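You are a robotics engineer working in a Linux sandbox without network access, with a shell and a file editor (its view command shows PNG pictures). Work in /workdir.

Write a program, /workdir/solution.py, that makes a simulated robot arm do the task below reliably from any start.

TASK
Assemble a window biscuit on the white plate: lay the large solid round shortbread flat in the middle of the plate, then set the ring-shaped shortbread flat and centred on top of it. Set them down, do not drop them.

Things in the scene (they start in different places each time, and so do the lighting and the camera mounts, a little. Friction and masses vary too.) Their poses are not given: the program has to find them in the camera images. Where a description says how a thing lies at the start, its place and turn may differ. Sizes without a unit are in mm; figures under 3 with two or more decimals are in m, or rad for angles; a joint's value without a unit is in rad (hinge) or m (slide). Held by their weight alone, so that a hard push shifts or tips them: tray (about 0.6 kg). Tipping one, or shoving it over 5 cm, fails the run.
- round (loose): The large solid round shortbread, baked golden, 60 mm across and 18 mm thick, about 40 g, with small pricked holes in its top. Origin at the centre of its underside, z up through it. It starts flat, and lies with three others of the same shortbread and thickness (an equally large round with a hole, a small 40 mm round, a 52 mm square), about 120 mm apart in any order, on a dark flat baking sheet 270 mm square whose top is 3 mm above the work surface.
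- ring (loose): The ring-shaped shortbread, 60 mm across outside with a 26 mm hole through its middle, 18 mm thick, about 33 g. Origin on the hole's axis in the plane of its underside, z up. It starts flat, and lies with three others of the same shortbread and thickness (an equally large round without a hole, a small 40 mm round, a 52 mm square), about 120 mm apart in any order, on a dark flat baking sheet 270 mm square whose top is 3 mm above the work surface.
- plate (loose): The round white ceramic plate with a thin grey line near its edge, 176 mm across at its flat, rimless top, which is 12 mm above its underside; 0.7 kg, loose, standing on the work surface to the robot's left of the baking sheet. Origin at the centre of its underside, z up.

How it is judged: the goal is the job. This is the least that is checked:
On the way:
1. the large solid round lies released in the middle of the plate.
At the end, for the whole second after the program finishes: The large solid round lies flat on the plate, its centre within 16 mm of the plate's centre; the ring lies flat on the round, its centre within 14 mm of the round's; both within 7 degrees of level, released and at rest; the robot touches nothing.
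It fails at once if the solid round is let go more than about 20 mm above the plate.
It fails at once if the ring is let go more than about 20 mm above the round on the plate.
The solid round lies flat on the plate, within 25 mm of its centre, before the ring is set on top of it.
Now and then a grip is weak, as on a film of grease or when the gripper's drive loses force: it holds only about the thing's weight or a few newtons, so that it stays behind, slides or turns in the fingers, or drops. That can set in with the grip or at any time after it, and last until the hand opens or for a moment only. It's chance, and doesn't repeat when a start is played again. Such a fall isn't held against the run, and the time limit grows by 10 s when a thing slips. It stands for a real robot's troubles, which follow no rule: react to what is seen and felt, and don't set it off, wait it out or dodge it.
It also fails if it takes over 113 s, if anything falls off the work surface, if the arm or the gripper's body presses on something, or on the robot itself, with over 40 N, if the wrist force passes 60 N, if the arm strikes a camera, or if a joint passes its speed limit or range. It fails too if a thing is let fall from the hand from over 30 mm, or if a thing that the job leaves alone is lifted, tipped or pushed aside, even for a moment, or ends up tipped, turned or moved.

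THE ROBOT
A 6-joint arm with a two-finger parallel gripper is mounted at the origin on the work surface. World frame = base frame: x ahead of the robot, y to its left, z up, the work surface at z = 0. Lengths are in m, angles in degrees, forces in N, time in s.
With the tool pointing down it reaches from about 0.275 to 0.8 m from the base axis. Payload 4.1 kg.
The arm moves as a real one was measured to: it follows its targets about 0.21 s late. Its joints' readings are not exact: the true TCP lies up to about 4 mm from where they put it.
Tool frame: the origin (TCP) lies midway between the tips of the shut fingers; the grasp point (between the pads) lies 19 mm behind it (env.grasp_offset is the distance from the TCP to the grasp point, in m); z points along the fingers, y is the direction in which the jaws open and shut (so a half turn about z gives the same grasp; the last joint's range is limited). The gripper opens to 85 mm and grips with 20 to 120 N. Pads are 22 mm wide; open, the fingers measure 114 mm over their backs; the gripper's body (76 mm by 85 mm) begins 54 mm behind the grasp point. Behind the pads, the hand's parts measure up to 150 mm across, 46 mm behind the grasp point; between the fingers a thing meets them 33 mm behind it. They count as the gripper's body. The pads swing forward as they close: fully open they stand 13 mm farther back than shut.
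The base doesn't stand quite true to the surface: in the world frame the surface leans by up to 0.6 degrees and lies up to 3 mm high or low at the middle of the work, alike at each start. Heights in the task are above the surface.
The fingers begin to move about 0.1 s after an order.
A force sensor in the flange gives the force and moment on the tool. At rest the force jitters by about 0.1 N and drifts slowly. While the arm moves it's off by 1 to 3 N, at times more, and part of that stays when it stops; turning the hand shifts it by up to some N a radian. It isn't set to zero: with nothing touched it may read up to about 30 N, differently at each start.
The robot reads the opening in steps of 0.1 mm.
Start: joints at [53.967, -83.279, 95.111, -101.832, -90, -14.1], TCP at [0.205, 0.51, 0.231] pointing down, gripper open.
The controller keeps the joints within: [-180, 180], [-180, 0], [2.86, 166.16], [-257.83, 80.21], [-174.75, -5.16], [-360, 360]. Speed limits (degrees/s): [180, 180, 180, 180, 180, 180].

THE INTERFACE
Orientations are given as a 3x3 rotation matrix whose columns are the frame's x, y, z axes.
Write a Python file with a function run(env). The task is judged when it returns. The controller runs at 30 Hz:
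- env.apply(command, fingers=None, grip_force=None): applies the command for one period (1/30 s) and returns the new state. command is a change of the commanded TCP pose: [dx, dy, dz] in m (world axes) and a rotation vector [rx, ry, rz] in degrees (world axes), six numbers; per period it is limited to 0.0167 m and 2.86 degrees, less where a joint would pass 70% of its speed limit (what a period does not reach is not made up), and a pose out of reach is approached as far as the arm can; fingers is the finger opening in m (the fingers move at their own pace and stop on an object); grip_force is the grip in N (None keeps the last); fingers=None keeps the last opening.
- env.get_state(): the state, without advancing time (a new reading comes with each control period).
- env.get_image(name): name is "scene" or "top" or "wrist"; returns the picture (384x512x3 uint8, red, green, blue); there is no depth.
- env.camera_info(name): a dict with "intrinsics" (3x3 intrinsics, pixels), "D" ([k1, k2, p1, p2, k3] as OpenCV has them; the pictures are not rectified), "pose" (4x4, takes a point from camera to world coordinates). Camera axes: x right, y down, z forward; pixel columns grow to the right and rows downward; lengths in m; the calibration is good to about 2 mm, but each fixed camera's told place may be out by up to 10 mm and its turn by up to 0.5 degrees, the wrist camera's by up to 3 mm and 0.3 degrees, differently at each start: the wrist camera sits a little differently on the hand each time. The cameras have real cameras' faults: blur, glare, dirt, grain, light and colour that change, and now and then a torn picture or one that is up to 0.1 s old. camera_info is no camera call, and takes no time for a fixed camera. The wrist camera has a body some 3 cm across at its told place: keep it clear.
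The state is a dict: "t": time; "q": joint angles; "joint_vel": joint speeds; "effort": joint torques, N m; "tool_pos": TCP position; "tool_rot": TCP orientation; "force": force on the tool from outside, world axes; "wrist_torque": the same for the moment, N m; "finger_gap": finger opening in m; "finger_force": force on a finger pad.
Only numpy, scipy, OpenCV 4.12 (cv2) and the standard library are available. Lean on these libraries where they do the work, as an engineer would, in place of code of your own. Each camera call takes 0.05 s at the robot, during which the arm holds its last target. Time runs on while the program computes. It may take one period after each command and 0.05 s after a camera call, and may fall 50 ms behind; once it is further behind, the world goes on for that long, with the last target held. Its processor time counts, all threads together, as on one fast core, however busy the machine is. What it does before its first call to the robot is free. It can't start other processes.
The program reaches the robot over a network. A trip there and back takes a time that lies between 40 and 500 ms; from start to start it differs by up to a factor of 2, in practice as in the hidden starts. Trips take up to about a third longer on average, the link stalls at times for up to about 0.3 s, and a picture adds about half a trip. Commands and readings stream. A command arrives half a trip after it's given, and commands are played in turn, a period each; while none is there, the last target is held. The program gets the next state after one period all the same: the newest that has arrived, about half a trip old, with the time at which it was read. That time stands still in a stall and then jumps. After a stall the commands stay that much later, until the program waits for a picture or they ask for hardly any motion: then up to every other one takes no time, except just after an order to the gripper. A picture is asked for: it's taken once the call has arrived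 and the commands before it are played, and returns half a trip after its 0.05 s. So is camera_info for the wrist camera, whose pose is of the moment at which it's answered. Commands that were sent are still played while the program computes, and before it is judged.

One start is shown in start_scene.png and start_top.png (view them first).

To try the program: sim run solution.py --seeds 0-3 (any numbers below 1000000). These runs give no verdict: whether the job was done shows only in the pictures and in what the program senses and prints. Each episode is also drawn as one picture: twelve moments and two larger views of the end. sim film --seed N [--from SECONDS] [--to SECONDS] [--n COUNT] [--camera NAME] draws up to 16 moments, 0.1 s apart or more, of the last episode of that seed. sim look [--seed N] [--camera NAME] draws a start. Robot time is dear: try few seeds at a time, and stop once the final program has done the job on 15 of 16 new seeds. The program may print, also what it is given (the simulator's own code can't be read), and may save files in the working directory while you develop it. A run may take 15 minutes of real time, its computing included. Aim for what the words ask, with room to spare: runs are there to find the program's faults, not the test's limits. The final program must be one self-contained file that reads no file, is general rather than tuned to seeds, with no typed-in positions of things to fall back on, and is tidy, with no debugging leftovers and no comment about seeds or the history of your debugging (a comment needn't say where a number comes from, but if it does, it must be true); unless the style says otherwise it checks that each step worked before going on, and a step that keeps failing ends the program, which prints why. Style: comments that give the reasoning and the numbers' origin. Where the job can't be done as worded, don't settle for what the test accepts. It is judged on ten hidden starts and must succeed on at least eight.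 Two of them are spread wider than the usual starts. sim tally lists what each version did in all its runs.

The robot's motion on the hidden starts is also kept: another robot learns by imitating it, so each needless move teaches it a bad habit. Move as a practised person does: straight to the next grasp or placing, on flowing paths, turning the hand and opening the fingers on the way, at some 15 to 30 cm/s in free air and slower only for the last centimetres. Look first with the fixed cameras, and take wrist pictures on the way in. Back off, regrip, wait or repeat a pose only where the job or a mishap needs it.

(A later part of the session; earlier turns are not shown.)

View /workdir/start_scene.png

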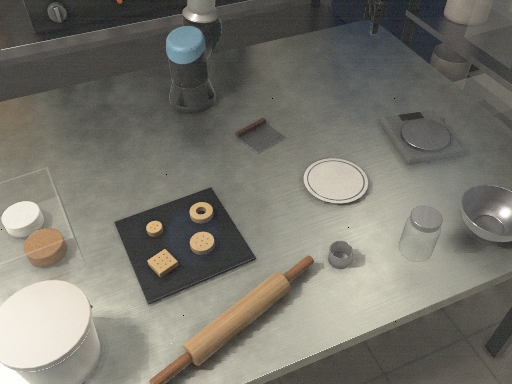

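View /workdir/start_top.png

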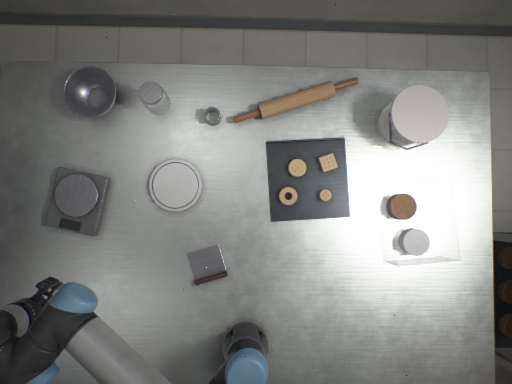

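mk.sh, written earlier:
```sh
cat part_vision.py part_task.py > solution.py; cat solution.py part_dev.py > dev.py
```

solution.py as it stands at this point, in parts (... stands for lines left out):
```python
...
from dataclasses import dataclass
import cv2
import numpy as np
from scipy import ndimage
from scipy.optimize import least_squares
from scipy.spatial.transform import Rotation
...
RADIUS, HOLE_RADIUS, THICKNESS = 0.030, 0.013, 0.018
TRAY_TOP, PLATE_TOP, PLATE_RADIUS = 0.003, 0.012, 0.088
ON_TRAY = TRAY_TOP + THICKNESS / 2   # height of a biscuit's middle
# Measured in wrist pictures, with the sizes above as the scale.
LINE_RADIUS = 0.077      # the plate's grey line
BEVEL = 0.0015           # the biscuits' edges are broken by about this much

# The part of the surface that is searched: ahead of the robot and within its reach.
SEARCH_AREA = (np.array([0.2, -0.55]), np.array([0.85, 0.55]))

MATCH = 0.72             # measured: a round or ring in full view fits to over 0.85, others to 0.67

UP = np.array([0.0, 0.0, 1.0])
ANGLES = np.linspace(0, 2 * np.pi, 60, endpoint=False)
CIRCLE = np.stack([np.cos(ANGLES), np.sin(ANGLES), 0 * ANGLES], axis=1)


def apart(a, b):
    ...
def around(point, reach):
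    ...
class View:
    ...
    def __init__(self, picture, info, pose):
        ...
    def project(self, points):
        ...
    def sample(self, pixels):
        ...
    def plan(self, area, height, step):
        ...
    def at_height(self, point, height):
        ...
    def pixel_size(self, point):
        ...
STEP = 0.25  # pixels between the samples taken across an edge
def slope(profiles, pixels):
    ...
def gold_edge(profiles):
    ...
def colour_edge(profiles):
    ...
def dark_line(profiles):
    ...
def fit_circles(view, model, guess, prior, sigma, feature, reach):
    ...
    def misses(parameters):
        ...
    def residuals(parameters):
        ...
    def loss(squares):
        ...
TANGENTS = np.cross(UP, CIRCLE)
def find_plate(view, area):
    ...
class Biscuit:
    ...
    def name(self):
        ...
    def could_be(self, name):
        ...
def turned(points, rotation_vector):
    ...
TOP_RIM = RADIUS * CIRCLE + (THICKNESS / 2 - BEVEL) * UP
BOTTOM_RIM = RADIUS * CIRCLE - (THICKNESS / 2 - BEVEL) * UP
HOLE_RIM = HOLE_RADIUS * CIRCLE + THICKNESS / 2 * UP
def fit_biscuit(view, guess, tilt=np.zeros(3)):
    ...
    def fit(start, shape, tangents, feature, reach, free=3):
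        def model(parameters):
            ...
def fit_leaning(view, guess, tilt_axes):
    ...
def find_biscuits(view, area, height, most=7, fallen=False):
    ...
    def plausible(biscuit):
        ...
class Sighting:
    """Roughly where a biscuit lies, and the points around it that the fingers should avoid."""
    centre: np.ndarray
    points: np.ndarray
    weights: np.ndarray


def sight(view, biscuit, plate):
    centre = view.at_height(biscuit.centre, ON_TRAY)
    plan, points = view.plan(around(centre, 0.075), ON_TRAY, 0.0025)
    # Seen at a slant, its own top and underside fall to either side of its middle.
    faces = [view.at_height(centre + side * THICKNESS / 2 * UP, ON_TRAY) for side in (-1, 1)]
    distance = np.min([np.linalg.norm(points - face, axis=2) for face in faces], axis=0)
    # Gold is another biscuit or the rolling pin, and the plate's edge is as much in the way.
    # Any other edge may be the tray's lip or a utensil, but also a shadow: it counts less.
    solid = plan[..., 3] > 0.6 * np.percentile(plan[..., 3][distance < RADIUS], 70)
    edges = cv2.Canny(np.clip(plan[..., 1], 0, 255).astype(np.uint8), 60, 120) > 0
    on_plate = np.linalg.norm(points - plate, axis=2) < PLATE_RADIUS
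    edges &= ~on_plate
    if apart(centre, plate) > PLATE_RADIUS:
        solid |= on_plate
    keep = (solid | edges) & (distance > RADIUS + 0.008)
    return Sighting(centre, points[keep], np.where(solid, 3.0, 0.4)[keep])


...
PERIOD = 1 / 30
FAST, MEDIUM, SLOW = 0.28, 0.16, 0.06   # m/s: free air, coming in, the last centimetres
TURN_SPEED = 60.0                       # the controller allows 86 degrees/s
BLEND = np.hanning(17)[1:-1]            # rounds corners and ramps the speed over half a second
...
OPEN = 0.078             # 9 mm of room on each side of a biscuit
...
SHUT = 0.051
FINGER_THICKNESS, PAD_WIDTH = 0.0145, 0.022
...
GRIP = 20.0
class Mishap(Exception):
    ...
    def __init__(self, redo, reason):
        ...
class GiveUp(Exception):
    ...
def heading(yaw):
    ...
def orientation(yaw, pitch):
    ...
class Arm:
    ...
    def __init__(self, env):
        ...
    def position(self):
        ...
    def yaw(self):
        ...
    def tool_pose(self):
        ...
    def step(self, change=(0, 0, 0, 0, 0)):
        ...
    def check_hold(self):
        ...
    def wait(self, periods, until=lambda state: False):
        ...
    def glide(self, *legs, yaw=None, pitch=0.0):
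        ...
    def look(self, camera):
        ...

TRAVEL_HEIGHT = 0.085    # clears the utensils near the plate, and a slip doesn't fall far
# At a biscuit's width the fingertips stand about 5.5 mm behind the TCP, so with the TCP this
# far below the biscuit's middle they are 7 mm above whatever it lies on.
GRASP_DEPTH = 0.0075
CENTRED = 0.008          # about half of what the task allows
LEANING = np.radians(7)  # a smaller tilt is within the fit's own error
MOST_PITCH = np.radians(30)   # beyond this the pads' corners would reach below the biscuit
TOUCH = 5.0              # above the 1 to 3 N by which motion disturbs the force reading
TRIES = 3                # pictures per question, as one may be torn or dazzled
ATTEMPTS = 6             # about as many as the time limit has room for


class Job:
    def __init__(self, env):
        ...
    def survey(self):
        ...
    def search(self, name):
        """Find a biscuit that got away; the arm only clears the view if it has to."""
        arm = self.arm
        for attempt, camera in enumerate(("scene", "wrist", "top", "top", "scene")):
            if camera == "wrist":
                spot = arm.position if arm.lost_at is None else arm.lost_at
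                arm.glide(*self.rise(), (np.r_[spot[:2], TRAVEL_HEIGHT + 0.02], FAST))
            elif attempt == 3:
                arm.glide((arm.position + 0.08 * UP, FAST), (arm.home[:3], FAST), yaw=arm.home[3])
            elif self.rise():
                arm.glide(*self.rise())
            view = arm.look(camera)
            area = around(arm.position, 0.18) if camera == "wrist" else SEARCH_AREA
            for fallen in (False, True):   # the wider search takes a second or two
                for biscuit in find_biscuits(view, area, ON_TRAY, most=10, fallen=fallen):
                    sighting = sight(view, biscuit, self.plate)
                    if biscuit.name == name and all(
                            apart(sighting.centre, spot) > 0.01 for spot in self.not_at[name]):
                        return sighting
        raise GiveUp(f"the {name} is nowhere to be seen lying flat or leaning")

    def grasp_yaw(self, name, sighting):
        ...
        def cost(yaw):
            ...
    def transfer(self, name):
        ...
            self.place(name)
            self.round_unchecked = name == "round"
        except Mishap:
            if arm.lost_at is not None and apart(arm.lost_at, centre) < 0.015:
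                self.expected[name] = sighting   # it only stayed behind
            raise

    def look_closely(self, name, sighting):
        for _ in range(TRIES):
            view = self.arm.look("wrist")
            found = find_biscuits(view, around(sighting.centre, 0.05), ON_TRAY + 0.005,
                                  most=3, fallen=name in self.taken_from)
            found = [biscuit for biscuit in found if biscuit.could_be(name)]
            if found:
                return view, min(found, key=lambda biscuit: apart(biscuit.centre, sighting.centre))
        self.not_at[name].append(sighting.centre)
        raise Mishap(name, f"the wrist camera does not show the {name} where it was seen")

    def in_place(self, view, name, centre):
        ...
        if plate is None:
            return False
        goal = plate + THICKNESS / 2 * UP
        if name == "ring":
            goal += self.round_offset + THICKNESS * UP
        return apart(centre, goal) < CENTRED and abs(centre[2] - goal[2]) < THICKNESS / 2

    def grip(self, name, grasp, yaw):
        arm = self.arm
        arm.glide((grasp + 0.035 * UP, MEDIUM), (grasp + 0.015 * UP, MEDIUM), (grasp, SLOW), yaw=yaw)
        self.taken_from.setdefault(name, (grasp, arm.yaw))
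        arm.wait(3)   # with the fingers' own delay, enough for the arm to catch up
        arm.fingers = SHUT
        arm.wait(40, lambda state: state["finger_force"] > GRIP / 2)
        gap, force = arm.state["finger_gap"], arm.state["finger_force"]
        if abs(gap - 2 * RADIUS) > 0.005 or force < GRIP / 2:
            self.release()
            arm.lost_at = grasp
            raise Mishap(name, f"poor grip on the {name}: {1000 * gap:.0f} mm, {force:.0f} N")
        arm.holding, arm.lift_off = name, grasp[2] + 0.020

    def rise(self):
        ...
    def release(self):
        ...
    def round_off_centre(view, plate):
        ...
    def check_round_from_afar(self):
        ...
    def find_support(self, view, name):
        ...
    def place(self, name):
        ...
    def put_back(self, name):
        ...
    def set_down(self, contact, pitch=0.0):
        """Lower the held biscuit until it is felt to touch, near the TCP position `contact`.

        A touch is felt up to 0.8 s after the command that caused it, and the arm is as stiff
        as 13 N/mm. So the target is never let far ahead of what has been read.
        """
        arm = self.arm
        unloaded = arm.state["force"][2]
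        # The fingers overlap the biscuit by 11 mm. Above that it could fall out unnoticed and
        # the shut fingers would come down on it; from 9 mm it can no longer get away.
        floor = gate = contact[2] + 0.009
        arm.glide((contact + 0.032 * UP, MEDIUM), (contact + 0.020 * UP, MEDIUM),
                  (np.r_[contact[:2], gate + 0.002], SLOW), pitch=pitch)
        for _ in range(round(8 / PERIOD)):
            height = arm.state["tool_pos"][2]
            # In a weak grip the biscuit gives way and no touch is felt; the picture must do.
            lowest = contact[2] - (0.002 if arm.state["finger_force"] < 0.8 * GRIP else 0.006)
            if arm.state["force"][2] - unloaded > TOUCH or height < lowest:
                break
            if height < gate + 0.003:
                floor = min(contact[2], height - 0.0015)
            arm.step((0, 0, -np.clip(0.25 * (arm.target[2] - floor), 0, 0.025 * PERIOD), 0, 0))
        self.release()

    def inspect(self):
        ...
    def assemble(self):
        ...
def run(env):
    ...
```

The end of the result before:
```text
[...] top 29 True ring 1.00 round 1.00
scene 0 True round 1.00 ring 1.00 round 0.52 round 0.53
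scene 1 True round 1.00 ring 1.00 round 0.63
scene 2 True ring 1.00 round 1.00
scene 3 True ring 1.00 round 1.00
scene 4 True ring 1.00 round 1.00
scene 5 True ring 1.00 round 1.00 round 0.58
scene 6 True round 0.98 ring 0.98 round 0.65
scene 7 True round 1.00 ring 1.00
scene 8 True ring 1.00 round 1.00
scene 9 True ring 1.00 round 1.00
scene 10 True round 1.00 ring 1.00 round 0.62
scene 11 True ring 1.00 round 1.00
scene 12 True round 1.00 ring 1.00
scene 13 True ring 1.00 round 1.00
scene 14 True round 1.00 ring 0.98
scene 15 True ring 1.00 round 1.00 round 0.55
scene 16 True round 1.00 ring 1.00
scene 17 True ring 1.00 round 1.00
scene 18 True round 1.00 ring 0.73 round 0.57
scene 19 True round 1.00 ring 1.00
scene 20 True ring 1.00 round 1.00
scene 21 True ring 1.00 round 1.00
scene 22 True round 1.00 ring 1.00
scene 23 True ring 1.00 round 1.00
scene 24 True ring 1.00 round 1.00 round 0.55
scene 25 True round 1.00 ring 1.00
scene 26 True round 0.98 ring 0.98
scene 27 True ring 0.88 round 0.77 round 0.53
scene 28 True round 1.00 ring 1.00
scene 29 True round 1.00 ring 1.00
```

```bash
cd /workdir; python3 - <<'E'
def rep(a,b):
    global s
    assert s.count(a)==1,(s.count(a),a); s=s.replace(a,b)
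s=open('part_vision.py').read()
rep("# measured: a round or ring in full view fits to over 0.85, others to 0.67","# measured: a round or ring mostly fits to over 0.85, the square under 0.7")
open('part_vision.py','w').write(s)
s=open('part_task.py').read()
rep("            for fallen in (False, True):   # the wider search takes a second or two","            # The wider search takes a second or two, so the first glance goes without it.\n            for fallen in (False, True) if attempt else (False,):")
rep("# beyond this the pads' corners would reach below the biscuit","# the pads' corners then dip 5.5 mm of the 7 mm they have")
rep("So the target is never let far ahead of what has been read.","So past the expected height the target stays close to the last reading.")
rep("def sight(view, biscuit, plate):\n",'def sight(view, biscuit, plate):\n    """The Sighting of a biscuit that has been fitted in a view."""\n')
rep("    def look_closely(self, name, sighting):\n",'    def look_closely(self, name, sighting):\n        """A wrist view from just above the sighting, and the biscuit in it."""\n')
rep("    def grip(self, name, grasp, yaw):\n",'    def grip(self, name, grasp, yaw):\n        """Come down on the biscuit, shut the fingers, and check their opening and force."""\n')
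open('part_task.py','w').write(s)
E
sh mk.sh; python3 -m pyflakes solution.py 2>&1 | head -3
(cat dev.py part_inject.py; echo "PLAN={'ring':.008}") > inj2.py
sim run inj2.py --seeds 16-17
```

```text
seed 16: ran (40.73 s, 1.27 s of it while the program computed)
  peaks (forces smoothed over 0.04 s; joint_speed as a share of its limit): {'wrist_N': 20.04, 'joint_speed': 0.22}
  printed:
         pic 0 top round [483.9   1.2  11.9] m1.00 h0.03 t0 | ring [ 415.6 -133.3   12.1] m1.00 h0.71 t0
         pic 1 wrist round [485.8   7.1   8.8] m1.00 h0.02 t0
      set_down round pred 12.9 got 10.8 cmd 9.5 F 5.3 t 9.2-13.4 pitch 0 yaw 68 roff [0. 0.]
         pic 3 scene round [429.5 267.7  17.6] m0.82 h0.02 t0
         pic 4 wrist ring [ 418.5 -126.4   11. ] m1.00 h0.61 t0
         pic 5 wrist round [416.6 259.1  14.8] m0.98 h0.05 t0
    INJECT ring 0.007490079880225528 [ 0.4143  0.2493  0.0694 68.0674  0.    ]
    23.9 s: the ring slipped out
         pic 6 scene 
         pic 7 wrist 
         pic 7 wrist ring [411.9 243.8  36.2] m0.72 h0.51 t0
         pic 8 wrist ring [412.2 243.8  36. ] m0.67 h0.47 t0
         pic 9 wrist round [416.8 258.2  16.4] m0.97 h0.07 t0
      set_down ring pred 30.3 got 28.6 cmd 27.3 F 5.6 t 32.8-37.0 pitch 0 yaw 68 roff [2.8195 2.3447]
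         pic 10 wrist ring [419.6 260.2  37.2] m0.97 h0.46 t0
    Done: the ring lies centred on the round, in the middle of the plate.
    data/r_218795684.pkl
seed 17: ran (39.42 s, 1.21 s of it while the program computed)
  peaks (forces smoothed over 0.04 s; joint_speed as a share of its limit): {'wrist_N': 35.13, 'joint_speed': 0.25}
  printed:
         pic 0 top round [ 523.2 -242.4    2.7] m0.98 h0.01 t0 | ring [ 400.3 -224.9   13.2] m0.90 h0.81 t0
         pic 1 wrist round [ 531.8 -246.9   11.7] m1.00 h0.01 t0
      set_down round pred 9.6 got 7.6 cmd 6.4 F 0.5 t 10.3-14.1 pitch 0 yaw 68 roff [0. 0.]
         pic 3 scene round [540.8 261.1  10.9] m0.97 h0.01 t0
         pic 4 wrist ring [ 410.  -231.    13.4] m1.00 h0.62 t0
         pic 5 wrist round [540.3 259.6  14.3] m1.00 h0.02 t0
    INJECT ring 0.00777193547250748 [ 0.5351  0.2538  0.0603 38.0674  0.    ]
    25.0 s: the ring slipped out
         pic 6 scene 
         pic 7 wrist 
         pic 7 wrist ring [523.7 256.7  35.6] m0.67 h0.53 t0
         pic 8 wrist ring [524.6 256.8  36.2] m0.68 h0.53 t0
         pic 9 wrist round [539.9 258.9  15.1] m1.00 h0.02 t0
      set_down ring pred 27.6 got 29.1 cmd 27.6 F 6.2 t 33.4-35.9 pitch 0 yaw 18 roff [-0.1119 -0.0029]
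         pic 10 wrist ring [540.5 258.8  36.3] m0.95 h0.55 t0
    Done: the ring lies centred on the round, in the middle of the plate.
    data/r_218798997.pkl
seed 16 drawn, picture: /workdir/pics/film_24_16.png
seed 17 drawn, picture: /workdir/pics/film_24_17.png
2 run
```

```bash
cd /workdir; sim run solution.py --seeds 100-107
```

```text
seed 100: ran (28.56 s, 0.38 s of it while the program computed)
  peaks (forces smoothed over 0.04 s; joint_speed as a share of its limit): {'wrist_N': 17.88, 'joint_speed': 0.24}
  printed:
    Done: the ring lies centred on the round, in the middle of the plate.
seed 101: ran (35.86 s, 0.36 s of it while the program computed)
  peaks (forces smoothed over 0.04 s; joint_speed as a share of its limit): {'wrist_N': 17.5, 'joint_speed': 0.22}
  printed:
    21.6 s: the ring slipped out
    Done: the ring lies centred on the round, in the middle of the plate.
seed 102: ran (30.22 s, 0.33 s of it while the program computed)
  peaks (forces smoothed over 0.04 s; joint_speed as a share of its limit): {'wrist_N': 19.25, 'joint_speed': 0.2}
  printed:
    Done: the ring lies centred on the round, in the middle of the plate.
seed 103: ran (29.07 s, 0.35 s of it while the program computed)
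  peaks (forces smoothed over 0.04 s; joint_speed as a share of its limit): {'wrist_N': 13.6, 'joint_speed': 0.23}
  printed:
    Done: the ring lies centred on the round, in the middle of the plate.
seed 104: ran (26.64 s, 0.48 s of it while the program computed)
  peaks (forces smoothed over 0.04 s; joint_speed as a share of its limit): {'wrist_N': 16.39, 'joint_speed': 0.24}
  printed:
    Done: the ring lies centred on the round, in the middle of the plate.
seed 105: ran (24.77 s, 0.26 s of it while the program computed)
  peaks (forces smoothed over 0.04 s; joint_speed as a share of its limit): {'wrist_N': 20.04, 'joint_speed': 0.21}
  printed:
    Done: the ring lies centred on the round, in the middle of the plate.
seed 106: ran (27.91 s, 0.34 s of it while the program computed)
  peaks (forces smoothed over 0.04 s; joint_speed as a share of its limit): {'wrist_N': 11.92, 'joint_speed': 0.19}
  printed:
    Done: the ring lies centred on the round, in the middle of the plate.
seed 107: ran (29.74 s, 0.28 s of it while the program computed)
  peaks (forces smoothed over 0.04 s; joint_speed as a share of its limit): {'wrist_N': 17.9, 'joint_speed': 0.23}
  printed:
    Done: the ring lies centred on the round, in the middle of the plate.
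seed 100 drawn, picture: /workdir/pics/film_32_100.png
seed 101 drawn, picture: /workdir/pics/film_32_101.png
seed 102 drawn, picture: /workdir/pics/film_32_102.png
seed 103 drawn, picture: /workdir/pics/film_32_103.png
seed 104 drawn, picture: /workdir/pics/film_32_104.png
seed 105 drawn, picture: /workdir/pics/film_32_105.png
seed 106 drawn, picture: /workdir/pics/film_32_106.png
seed 107 drawn, picture: /workdir/pics/film_32_107.png
8 run
```

```bash
cd /workdir; cat > ends.py <<'E'
import cv2,numpy as np,glob,sys
o=[]
for s in range(int(sys.argv[1]),int(sys.argv[2])+1):
    m=cv2.imread(sorted(glob.glob(f'pics/film_*_{s}.png'))[-1])
    t=np.hstack([cv2.resize(m[0:225,0:300],(360,270)),cv2.resize(m[450:675,900:1200],(360,270)),m[760:1030,150:410]]); cv2.putText(t,str(s),(730,25),0,.8,(0,255,255),2); o.append(t)
cv2.imwrite('m0.png',np.vstack([np.hstack(o[i:i+2]) for i in range(0,len(o),2)]))
E
python3 ends.py 100 107; sim film --seed 101 --from 19 --to 27 --n 16
```

View /workdir/m0.png

```text
picture: /workdir/pics/part_0_101.png
```

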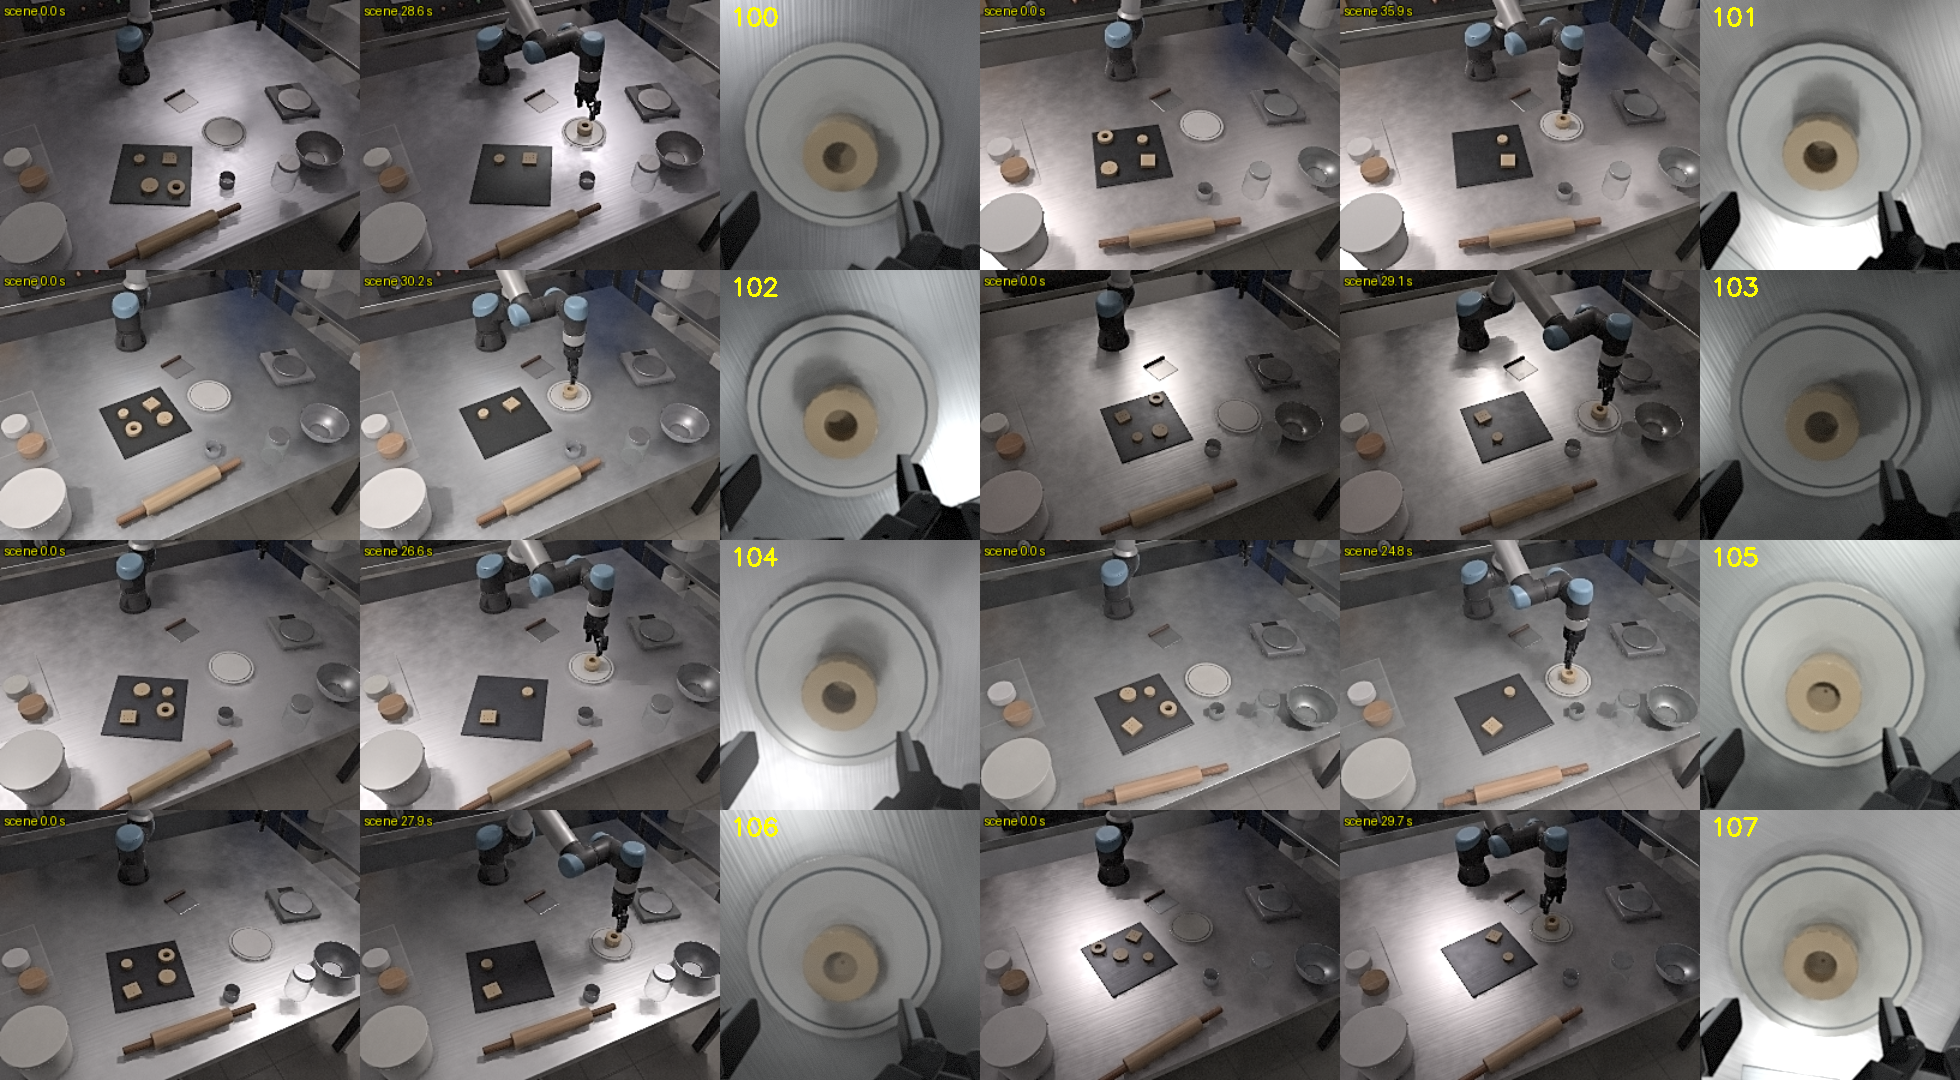

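```bash
cd /workdir; sim run solution.py --seeds 108-115 | grep -v drawn; python3 ends.py 108 115; sim tally | tail -30
```

View /workdir/m0.png

View /workdir/pics/part_0_101.png

```text
seed 108: ran (28.77 s, 0.37 s of it while the program computed)
  peaks (forces smoothed over 0.04 s; joint_speed as a share of its limit): {'wrist_N': 15.91, 'joint_speed': 0.19}
  printed:
    Done: the ring lies centred on the round, in the middle of the plate.
seed 109: ran (29.15 s, 0.36 s of it while the program computed)
  peaks (forces smoothed over 0.04 s; joint_speed as a share of its limit): {'wrist_N': 14.92, 'joint_speed': 0.19}
  printed:
    Done: the ring lies centred on the round, in the middle of the plate.
seed 110: ran (30.02 s, 0.35 s of it while the program computed)
  peaks (forces smoothed over 0.04 s; joint_speed as a share of its limit): {'wrist_N': 12.15, 'joint_speed': 0.22}
  printed:
    Done: the ring lies centred on the round, in the middle of the plate.
seed 111: ran (33.36 s, 0.33 s of it while the program computed)
  peaks (forces smoothed over 0.04 s; joint_speed as a share of its limit): {'wrist_N': 12.72, 'joint_speed': 0.24}
  printed:
    Done: the ring lies centred on the round, in the middle of the plate.
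seed 112: ran (29.31 s, 0.29 s of it while the program computed)
  peaks (forces smoothed over 0.04 s; joint_speed as a share of its limit): {'wrist_N': 19.77, 'joint_speed': 0.2}
  printed:
    Done: the ring lies centred on the round, in the middle of the plate.
seed 113: ran (28.58 s, 0.38 s of it while the program computed)
  peaks (forces smoothed over 0.04 s; joint_speed as a share of its limit): {'wrist_N': 13.29, 'joint_speed': 0.2}
  printed:
    Done: the ring lies centred on the round, in the middle of the plate.
seed 114: ran (31.9 s, 0.38 s of it while the program computed)
  peaks (forces smoothed over 0.04 s; joint_speed as a share of its limit): {'wrist_N': 13.26, 'joint_speed': 0.2}
  printed:
    Done: the ring lies centred on the round, in the middle of the plate.
seed 115: ran (27.57 s, 0.33 s of it while the program computed)
  peaks (forces smoothed over 0.04 s; joint_speed as a share of its limit): {'wrist_N': 12.69, 'joint_speed': 0.2}
  printed:
    Done: the ring lies centred on the round, in the middle of the plate.
8 run
versions 1-1: 2 runs
version 2, probe.py: 1 runs, on seeds 1; peak wrist force 40 N, highest fall 0 mm, largest shift of a thing to be left alone 0 mm
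version 3, probe.py: 1 runs, on seeds 2; peak wrist force 48 N, highest fall 0 mm, largest shift of a thing to be left alone 0 mm
version 4, dev.py: 3 runs, on seeds 0-2; peak wrist force 23 N, highest fall 0 mm, largest shift of a thing to be left alone 0 mm
version 5, dev.py: 8 runs, on seeds 3-10; peak wrist force 26 N, highest fall 0 mm, largest shift of a thing to be left alone 0 mm
version 6, inj1.py: 1 runs, on seeds 11; peak wrist force 20 N, highest fall 65 mm, largest shift of a thing to be left alone 0 mm
version 7, inj2.py: 1 runs, on seeds 12; peak wrist force 13 N, highest fall 54 mm, largest shift of a thing to be left alone 0 mm
version 8, inj1.py: 2 runs, on seeds 13-14; peak wrist force 23 N, highest fall 32 mm, largest shift of a thing to be left alone 0 mm
version 9, inj2.py: 1 runs, on seeds 15; peak wrist force 52 N, highest fall 44 mm, largest shift of a thing to be left alone 0 mm
version 10, inj2.py: 1 runs, on seeds 16; peak wrist force 33 N, highest fall 26 mm, largest shift of a thing to be left alone 0 mm
version 11, dev.py: 1 runs, on seeds 4; peak wrist force 12 N, highest fall 0 mm, largest shift of a thing to be left alone 0 mm
version 12, inj2.py: 2 runs, on seeds 16-17; peak wrist force 35 N, highest fall 25 mm, largest shift of a thing to be left alone 0 mm
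version 13, solution.py as it stands: 16 runs, on seeds 100-115; peak wrist force 20 N, highest fall 0 mm, largest shift of a thing to be left alone 0 mm
```

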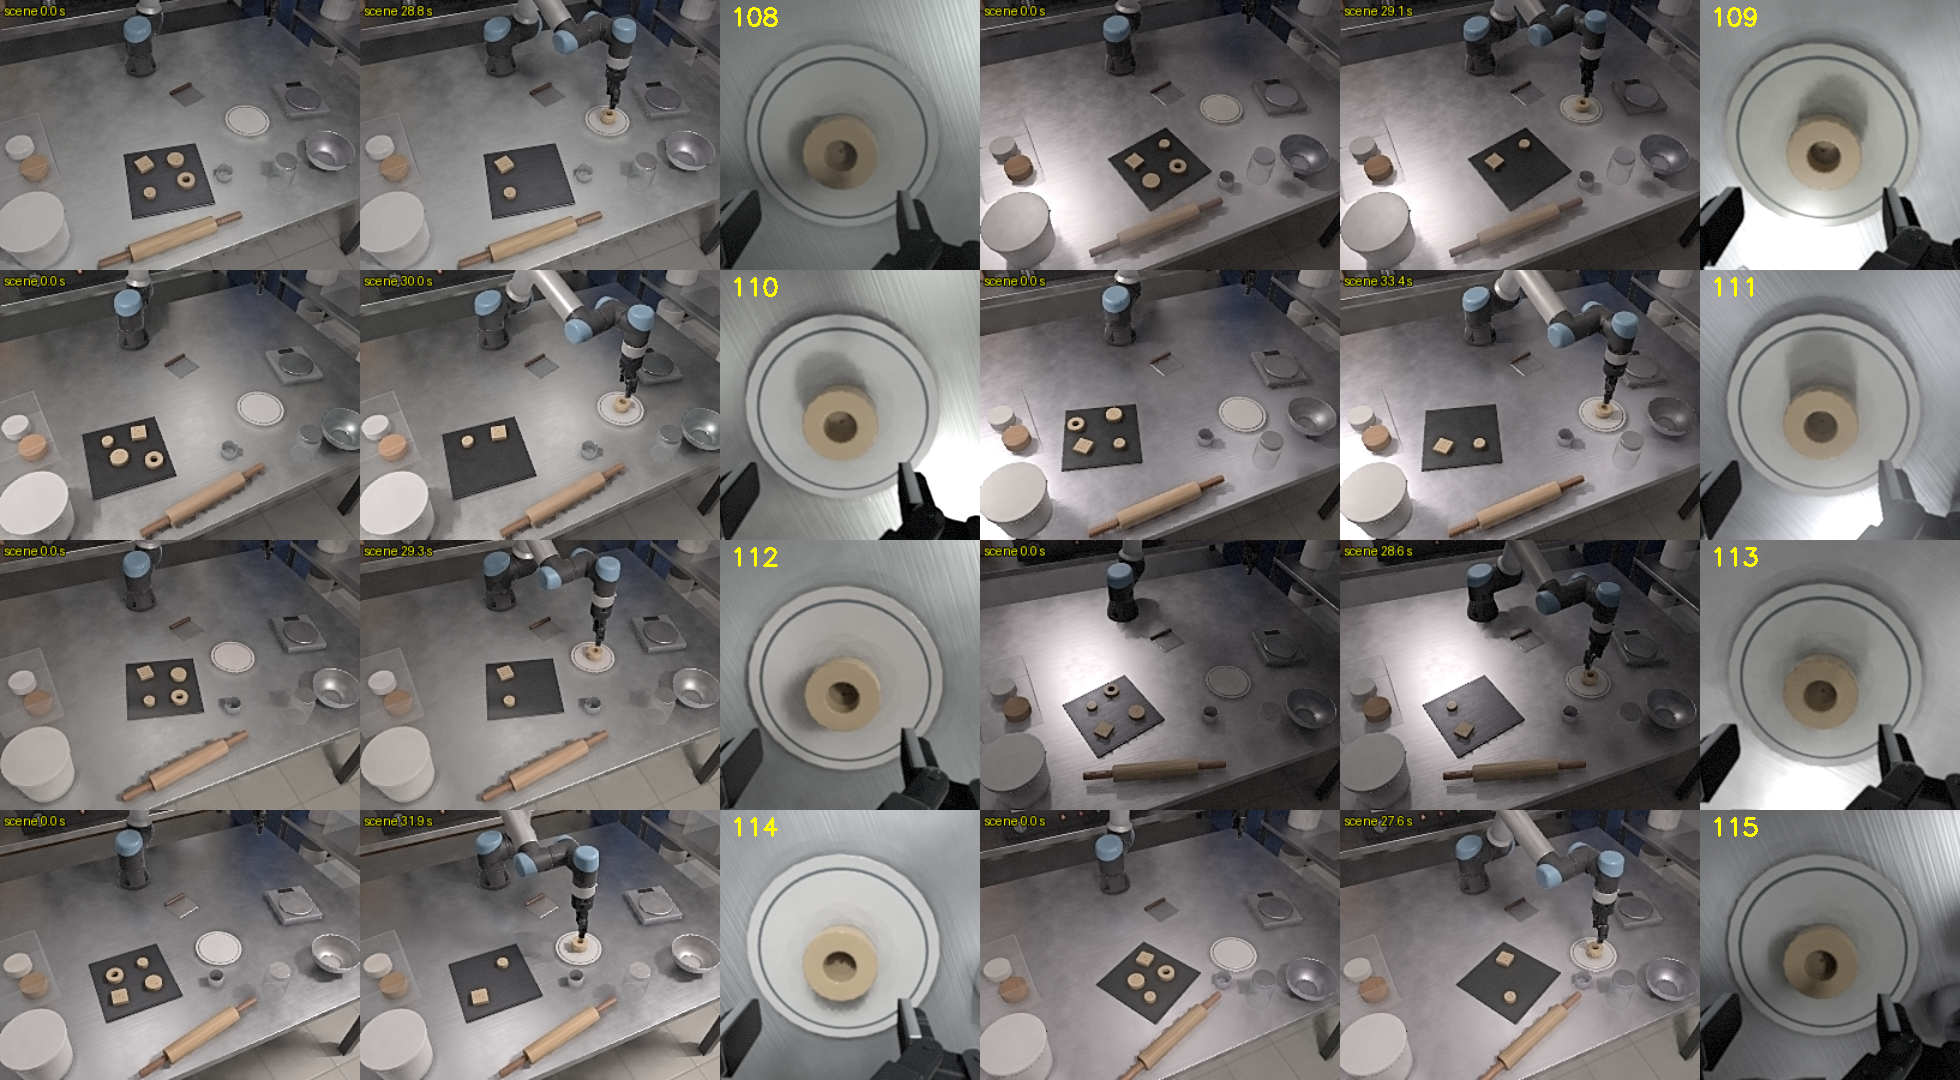

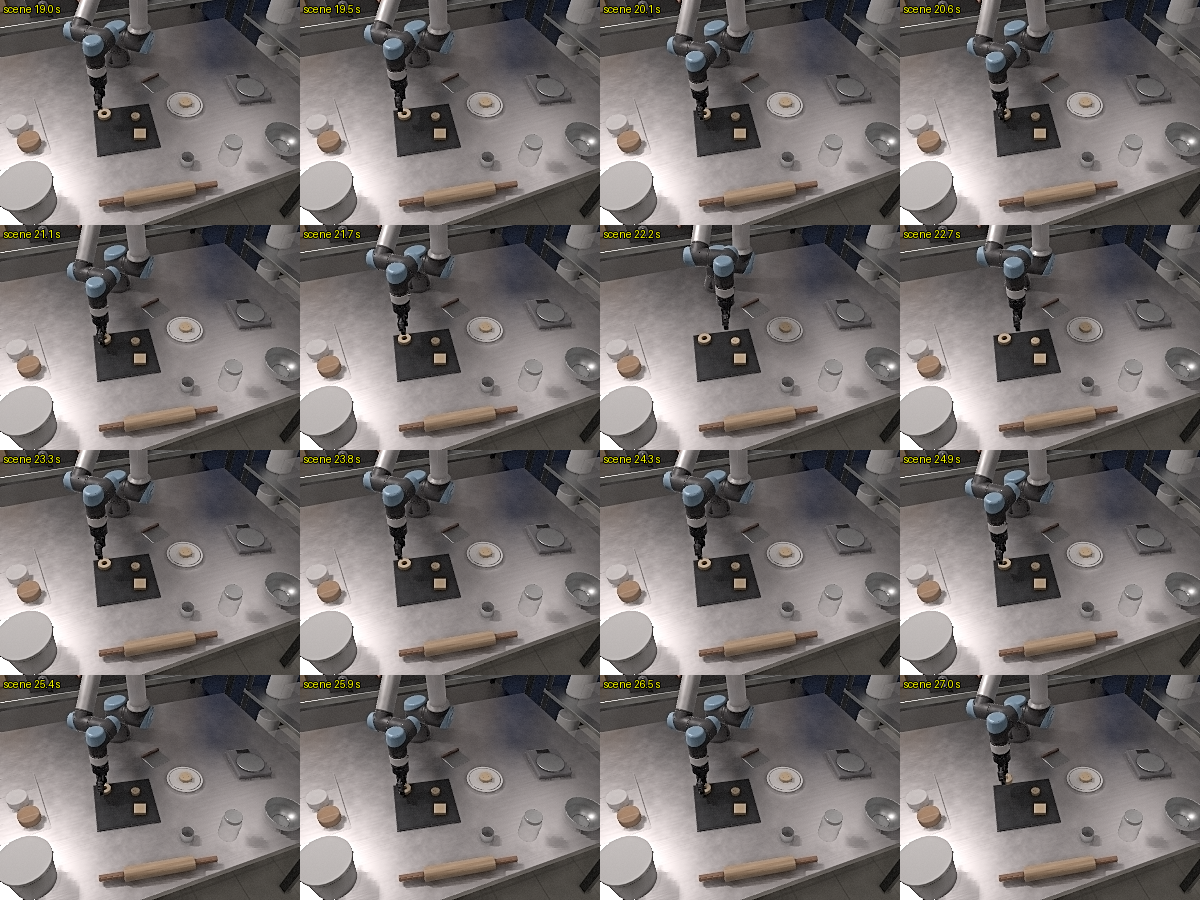

